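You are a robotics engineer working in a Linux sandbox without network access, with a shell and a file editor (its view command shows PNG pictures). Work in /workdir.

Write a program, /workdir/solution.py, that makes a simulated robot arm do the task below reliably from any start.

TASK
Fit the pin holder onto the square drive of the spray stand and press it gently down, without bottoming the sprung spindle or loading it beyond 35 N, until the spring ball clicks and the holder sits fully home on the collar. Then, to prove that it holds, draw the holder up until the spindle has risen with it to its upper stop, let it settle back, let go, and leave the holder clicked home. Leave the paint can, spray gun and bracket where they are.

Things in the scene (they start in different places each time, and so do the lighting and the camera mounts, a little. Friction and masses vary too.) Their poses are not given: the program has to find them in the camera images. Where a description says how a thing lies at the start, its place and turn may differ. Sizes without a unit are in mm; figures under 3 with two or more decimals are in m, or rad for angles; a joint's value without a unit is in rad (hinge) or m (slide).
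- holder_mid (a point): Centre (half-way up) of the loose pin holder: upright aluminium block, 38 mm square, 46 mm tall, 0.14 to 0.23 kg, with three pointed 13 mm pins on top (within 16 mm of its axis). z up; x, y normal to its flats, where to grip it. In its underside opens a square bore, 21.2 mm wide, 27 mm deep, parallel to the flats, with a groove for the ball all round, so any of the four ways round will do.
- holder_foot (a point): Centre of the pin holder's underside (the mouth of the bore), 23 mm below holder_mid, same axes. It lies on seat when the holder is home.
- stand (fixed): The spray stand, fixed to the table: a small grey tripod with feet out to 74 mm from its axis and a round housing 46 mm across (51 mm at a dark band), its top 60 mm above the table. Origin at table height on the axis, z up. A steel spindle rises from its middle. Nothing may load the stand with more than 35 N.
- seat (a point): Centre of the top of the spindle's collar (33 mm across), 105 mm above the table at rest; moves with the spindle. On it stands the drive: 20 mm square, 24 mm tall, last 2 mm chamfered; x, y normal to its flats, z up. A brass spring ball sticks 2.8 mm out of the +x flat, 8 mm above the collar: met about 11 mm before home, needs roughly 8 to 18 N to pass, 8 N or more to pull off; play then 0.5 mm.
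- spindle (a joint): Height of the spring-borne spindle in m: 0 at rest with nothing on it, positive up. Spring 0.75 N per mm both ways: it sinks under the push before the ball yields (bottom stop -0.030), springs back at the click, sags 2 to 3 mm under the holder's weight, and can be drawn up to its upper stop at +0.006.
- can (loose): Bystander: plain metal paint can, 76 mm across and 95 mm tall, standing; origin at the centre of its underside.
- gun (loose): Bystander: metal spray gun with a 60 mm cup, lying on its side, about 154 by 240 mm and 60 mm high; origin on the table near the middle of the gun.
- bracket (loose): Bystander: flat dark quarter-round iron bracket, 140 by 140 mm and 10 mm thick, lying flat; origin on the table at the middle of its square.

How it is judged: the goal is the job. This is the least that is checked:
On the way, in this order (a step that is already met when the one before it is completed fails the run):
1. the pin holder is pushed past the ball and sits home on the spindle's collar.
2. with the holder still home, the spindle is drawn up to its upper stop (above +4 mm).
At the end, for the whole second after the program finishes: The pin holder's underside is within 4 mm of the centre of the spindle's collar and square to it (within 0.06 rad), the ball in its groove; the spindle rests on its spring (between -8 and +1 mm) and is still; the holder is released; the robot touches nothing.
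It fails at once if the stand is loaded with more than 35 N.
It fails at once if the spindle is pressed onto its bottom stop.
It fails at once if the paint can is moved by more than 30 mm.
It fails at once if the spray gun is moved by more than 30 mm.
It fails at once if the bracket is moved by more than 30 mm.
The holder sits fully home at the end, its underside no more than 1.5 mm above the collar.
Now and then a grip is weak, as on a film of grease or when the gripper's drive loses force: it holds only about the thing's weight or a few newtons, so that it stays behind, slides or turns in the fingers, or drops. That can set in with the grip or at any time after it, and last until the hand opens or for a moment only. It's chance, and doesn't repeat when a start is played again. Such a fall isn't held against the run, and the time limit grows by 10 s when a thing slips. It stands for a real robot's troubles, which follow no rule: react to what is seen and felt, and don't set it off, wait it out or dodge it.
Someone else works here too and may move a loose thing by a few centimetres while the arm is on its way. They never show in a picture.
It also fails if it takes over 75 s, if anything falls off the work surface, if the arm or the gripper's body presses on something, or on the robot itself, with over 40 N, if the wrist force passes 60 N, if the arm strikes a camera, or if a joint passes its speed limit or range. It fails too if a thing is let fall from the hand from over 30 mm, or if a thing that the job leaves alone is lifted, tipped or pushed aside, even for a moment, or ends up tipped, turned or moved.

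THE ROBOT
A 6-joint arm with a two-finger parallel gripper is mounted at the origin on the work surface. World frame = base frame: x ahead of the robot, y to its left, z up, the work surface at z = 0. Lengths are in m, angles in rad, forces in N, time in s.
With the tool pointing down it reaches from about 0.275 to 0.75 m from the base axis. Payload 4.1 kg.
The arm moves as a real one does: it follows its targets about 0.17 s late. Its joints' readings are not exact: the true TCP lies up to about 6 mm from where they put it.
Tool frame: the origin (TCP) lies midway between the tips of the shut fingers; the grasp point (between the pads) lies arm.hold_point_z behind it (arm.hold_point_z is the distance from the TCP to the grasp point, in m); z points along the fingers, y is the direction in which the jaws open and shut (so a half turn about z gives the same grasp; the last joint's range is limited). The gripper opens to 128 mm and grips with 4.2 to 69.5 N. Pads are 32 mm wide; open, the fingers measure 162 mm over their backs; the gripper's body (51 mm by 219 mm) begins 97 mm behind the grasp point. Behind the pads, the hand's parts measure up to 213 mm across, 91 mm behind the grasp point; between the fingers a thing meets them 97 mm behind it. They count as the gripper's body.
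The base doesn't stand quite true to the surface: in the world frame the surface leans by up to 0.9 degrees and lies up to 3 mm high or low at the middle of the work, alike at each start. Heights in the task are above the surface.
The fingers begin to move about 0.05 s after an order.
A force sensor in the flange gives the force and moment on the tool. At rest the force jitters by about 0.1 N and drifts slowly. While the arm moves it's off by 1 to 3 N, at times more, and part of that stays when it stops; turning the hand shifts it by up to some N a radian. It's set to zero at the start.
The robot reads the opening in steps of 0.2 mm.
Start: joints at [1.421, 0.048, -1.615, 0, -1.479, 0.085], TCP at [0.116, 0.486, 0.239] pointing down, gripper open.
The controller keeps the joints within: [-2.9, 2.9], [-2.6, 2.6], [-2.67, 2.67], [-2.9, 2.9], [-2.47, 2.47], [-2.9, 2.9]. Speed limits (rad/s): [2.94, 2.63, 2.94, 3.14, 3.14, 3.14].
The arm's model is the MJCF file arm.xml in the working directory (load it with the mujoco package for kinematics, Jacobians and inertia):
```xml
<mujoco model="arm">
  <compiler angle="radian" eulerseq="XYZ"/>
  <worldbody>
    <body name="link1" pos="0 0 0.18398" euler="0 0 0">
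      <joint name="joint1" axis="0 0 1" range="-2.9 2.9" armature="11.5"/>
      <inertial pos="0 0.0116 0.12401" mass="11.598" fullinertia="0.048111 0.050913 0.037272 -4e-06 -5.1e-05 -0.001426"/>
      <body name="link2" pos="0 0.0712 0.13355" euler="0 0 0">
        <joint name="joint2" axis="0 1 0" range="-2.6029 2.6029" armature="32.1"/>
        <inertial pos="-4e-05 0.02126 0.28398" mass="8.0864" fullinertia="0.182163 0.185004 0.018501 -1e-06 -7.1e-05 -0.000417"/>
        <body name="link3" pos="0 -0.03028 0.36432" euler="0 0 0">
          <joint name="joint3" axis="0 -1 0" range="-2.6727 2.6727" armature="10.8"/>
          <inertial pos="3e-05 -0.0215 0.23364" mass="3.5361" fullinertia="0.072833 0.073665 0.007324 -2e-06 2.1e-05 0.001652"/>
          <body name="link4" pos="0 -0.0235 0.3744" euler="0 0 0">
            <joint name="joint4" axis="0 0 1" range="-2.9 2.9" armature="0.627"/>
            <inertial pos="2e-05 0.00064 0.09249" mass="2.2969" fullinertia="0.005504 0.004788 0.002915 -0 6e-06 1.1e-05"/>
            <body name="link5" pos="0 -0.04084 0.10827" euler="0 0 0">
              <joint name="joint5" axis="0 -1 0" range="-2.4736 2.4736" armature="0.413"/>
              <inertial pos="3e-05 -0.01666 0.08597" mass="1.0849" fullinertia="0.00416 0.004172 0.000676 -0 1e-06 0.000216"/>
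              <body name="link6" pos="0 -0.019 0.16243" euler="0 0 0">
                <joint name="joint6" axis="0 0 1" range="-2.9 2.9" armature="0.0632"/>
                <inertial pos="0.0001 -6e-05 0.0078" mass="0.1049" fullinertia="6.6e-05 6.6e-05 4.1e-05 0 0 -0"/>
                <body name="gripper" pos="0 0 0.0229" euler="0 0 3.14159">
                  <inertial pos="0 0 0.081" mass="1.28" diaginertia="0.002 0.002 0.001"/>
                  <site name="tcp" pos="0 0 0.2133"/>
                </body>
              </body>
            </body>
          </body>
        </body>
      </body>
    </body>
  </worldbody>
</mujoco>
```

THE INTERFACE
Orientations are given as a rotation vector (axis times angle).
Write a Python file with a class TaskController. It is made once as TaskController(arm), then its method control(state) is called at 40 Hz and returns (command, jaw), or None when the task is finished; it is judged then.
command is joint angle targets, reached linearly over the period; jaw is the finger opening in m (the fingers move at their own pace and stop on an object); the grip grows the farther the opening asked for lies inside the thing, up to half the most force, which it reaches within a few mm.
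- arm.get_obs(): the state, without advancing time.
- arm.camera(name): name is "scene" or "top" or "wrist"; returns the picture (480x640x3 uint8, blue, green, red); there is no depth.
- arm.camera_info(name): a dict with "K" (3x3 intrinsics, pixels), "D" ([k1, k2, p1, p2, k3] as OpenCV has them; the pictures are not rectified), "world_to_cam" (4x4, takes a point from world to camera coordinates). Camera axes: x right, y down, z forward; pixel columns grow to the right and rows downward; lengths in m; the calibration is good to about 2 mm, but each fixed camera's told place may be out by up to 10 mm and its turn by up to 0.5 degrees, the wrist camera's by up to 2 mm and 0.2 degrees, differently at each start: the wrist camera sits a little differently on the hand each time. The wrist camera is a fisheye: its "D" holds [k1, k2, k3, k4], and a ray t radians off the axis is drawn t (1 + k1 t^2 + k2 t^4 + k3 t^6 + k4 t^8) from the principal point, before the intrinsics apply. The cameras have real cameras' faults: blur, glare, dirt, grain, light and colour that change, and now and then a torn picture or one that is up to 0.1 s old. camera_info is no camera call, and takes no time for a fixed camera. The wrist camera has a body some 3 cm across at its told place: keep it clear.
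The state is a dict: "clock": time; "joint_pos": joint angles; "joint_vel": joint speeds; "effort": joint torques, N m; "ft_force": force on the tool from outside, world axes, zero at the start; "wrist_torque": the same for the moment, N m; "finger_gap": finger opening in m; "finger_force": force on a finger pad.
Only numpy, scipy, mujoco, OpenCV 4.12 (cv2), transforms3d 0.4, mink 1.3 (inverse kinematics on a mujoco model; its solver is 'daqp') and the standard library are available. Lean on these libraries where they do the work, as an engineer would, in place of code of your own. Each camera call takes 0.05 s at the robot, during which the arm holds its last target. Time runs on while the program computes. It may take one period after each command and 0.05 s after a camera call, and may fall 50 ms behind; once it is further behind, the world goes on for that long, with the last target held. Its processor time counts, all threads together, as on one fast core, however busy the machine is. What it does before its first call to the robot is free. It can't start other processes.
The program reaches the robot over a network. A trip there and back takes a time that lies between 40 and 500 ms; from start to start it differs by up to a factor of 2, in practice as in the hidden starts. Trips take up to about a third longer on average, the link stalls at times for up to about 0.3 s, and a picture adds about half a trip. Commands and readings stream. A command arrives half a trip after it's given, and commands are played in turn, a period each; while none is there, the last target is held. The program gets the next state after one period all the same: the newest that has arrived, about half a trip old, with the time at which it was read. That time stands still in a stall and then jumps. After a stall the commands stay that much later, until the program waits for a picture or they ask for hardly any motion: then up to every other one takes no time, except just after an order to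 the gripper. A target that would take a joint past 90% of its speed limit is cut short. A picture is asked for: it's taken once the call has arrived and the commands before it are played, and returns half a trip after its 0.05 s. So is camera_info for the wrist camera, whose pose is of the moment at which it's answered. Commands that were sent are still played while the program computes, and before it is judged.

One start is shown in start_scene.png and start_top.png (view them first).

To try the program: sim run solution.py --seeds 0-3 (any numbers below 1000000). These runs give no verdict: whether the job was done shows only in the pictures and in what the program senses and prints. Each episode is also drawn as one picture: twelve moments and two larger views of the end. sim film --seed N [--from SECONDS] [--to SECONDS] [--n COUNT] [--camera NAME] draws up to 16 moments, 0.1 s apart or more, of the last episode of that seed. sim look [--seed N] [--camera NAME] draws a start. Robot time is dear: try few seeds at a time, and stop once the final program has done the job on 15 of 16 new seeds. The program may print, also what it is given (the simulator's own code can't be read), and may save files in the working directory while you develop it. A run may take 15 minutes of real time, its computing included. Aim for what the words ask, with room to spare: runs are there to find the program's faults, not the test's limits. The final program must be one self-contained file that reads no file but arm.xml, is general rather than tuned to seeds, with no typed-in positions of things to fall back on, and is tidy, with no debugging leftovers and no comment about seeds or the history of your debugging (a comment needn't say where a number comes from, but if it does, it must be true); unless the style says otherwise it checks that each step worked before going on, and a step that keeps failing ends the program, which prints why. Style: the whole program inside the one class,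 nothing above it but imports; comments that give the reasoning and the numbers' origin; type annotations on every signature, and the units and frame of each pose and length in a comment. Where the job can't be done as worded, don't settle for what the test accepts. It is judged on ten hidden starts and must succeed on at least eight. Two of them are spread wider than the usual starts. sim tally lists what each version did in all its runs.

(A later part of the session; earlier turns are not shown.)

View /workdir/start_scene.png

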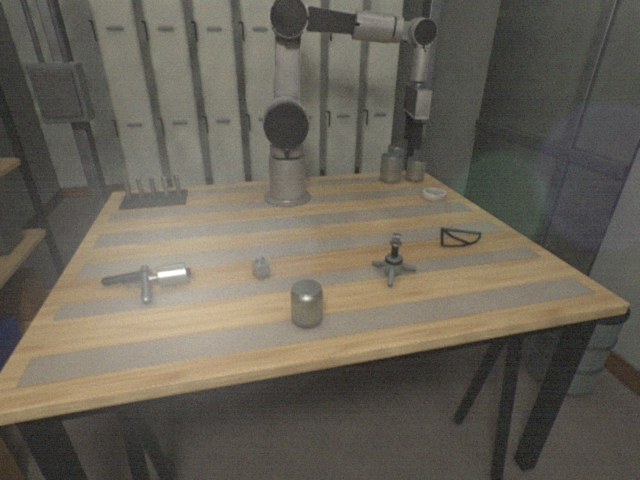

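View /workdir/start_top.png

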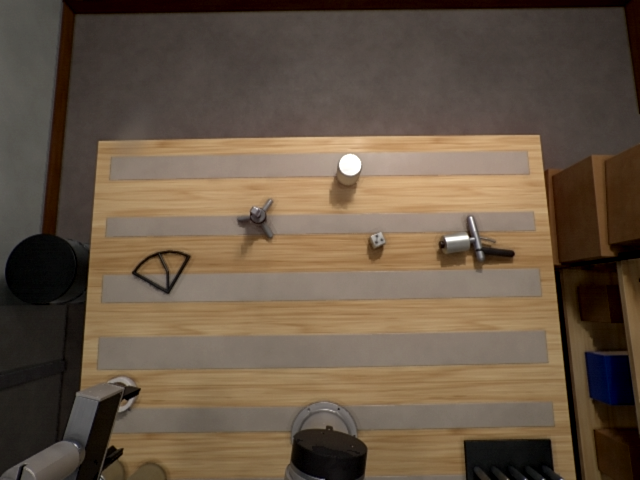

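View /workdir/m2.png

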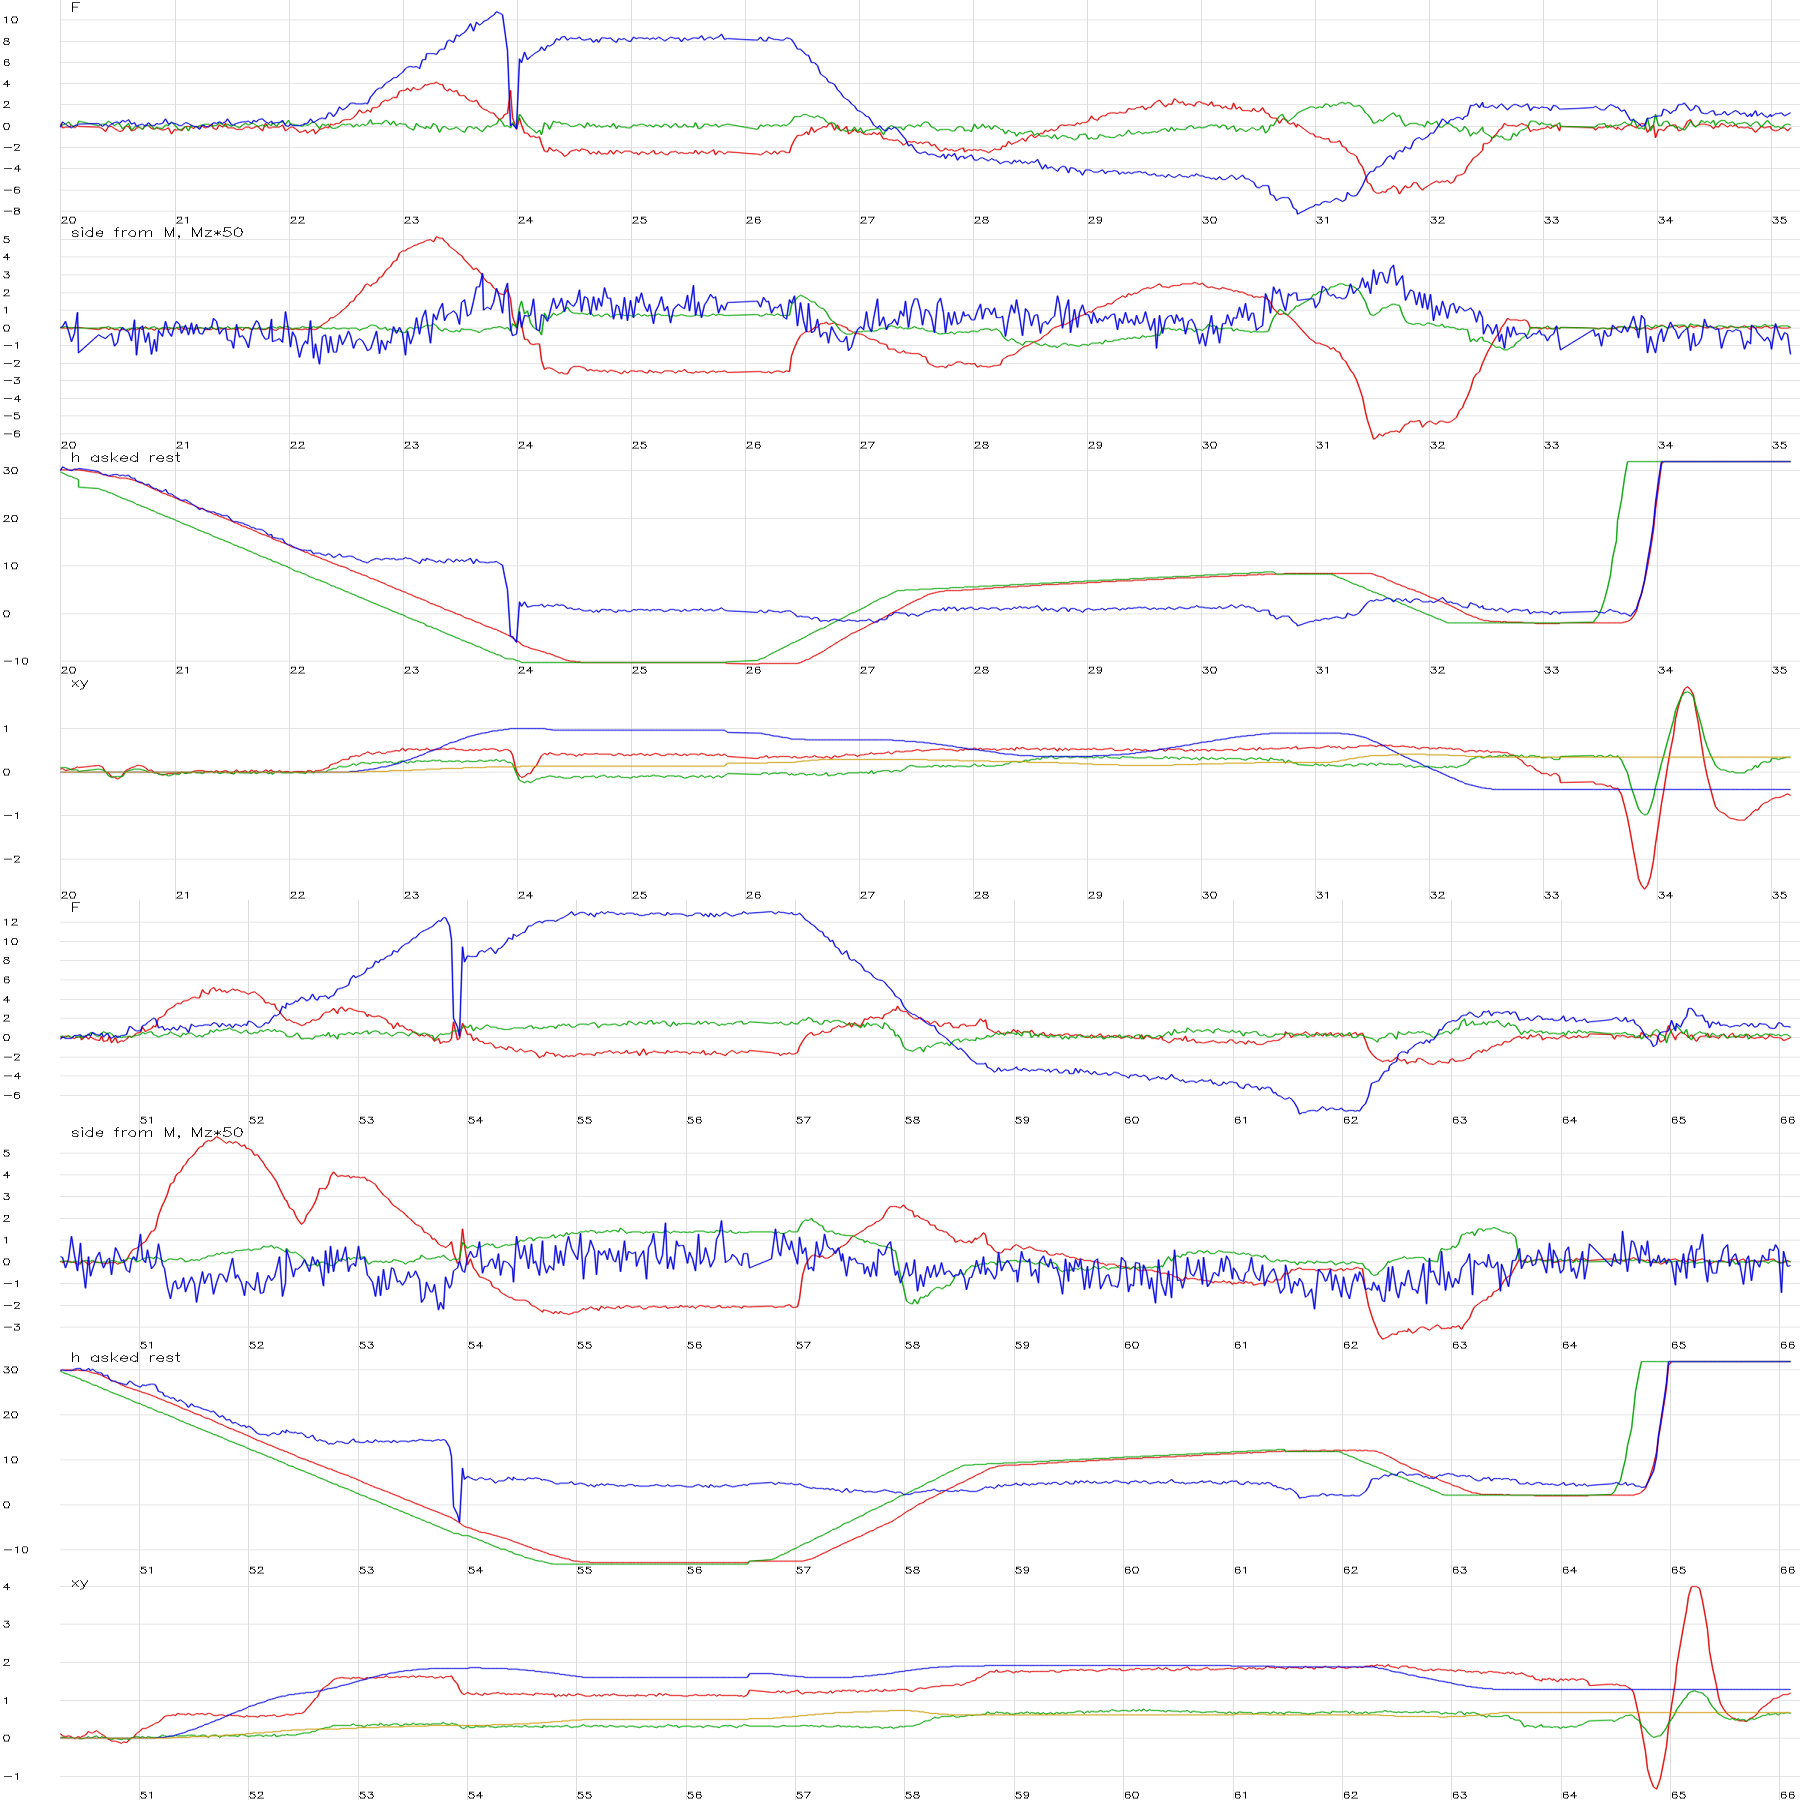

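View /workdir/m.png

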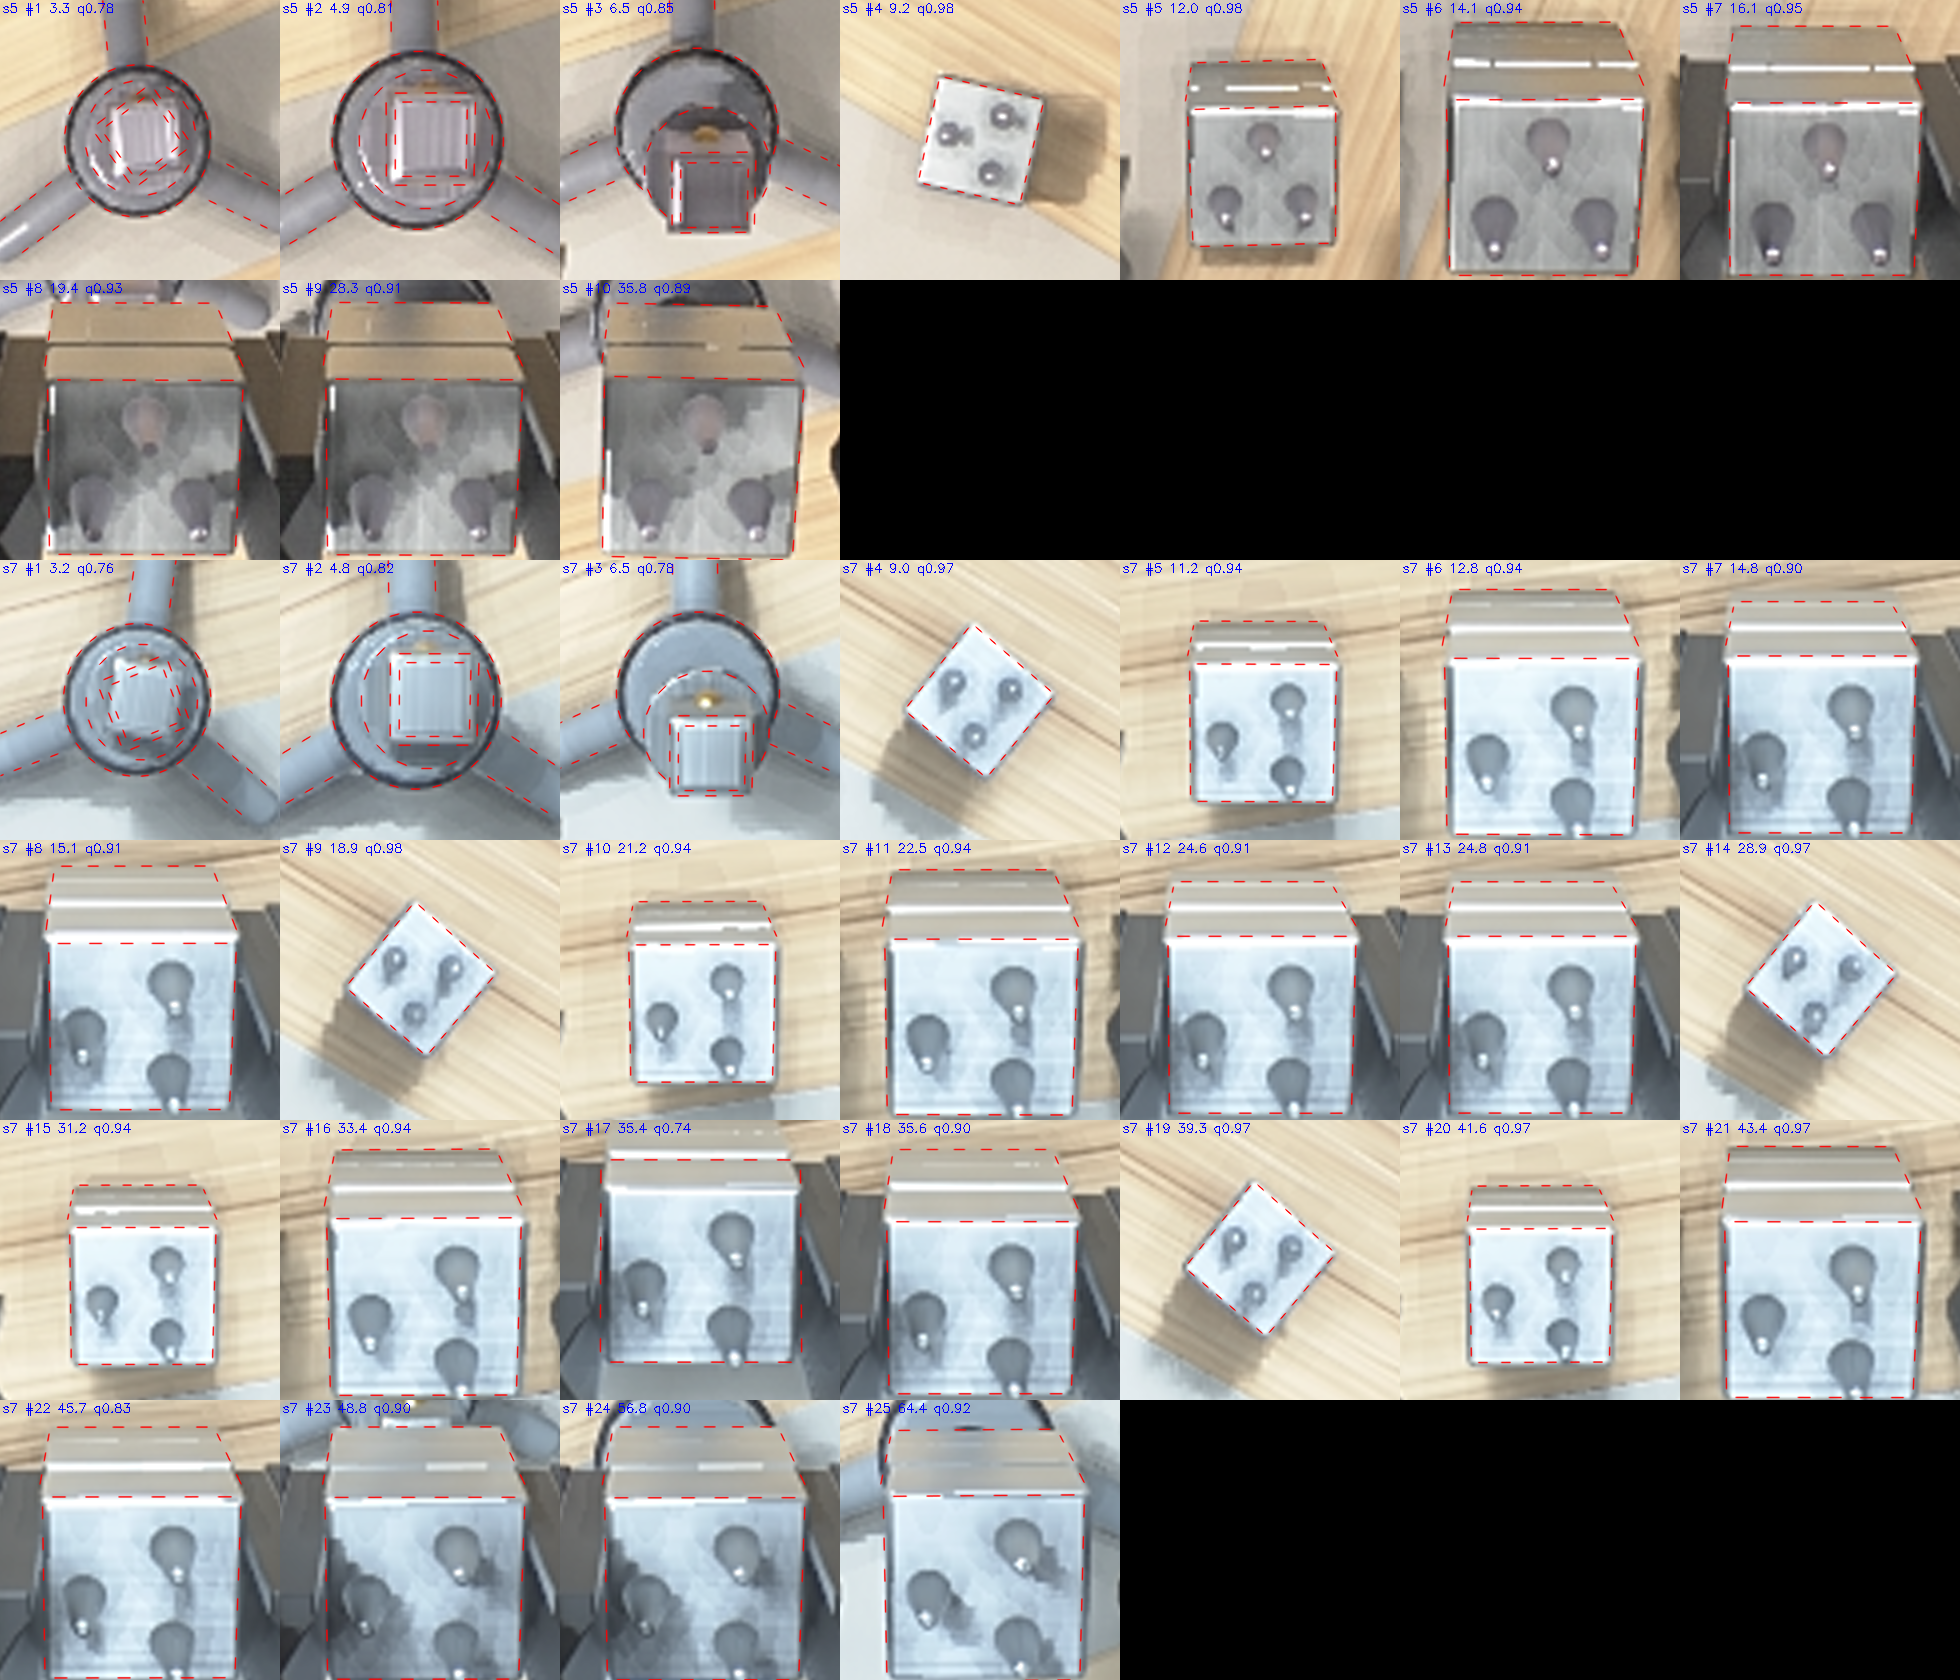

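```bash
cd /workdir; cat > lean.py <<'E'
import pickle,numpy as np,sys
A=[];b=[]
for s in sys.argv[1:]:
    L=pickle.load(open(f'd/s{s}.pkl','rb'))[0]
    i0=next(i for i,l in enumerate(L) if l['zero'].any())
    g=max(i for i in range(1,i0) if L[i]['finger_force']>20>=L[i-1]['finger_force']);G=L[g]['hand'][:3,3]
    z=np.array([l['hand'][2,3] for l in L]);m=i0+np.argmin(z[i0:]);J=[j for j in range(i0,len(L)) if z[j]<z[m]+.0003 and L[j]['finger_force']>20]
    home=np.median([z[j]+(L[j]['ft_force'][2]-L[j]['zero'][2])/750 for j in J]);d=L[m]['hand'][:2,3]-G[:2]
    A.append([*d,1]);b.append(home-G[2]-.105);print(s,d.round(3),round(b[-1]*1e3,1))
x=np.linalg.lstsq(A,b,rcond=None)[0];print(x,((b-np.array(A)@x)*1e3).round(1))
E
python lean.py 3 4 5 6 7
```

```text
3 [ 0.071 -0.417] -3.1
4 [-0.019  0.239] 2.5
5 [-0.034 -0.495] -3.8
6 [-0.161  0.368] 4.3
7 [-0.035 -0.426] -3.4
[-0.00204859  0.00894323  0.00055342] [ 0.2 -0.2 -0.   0.2 -0.2]
```

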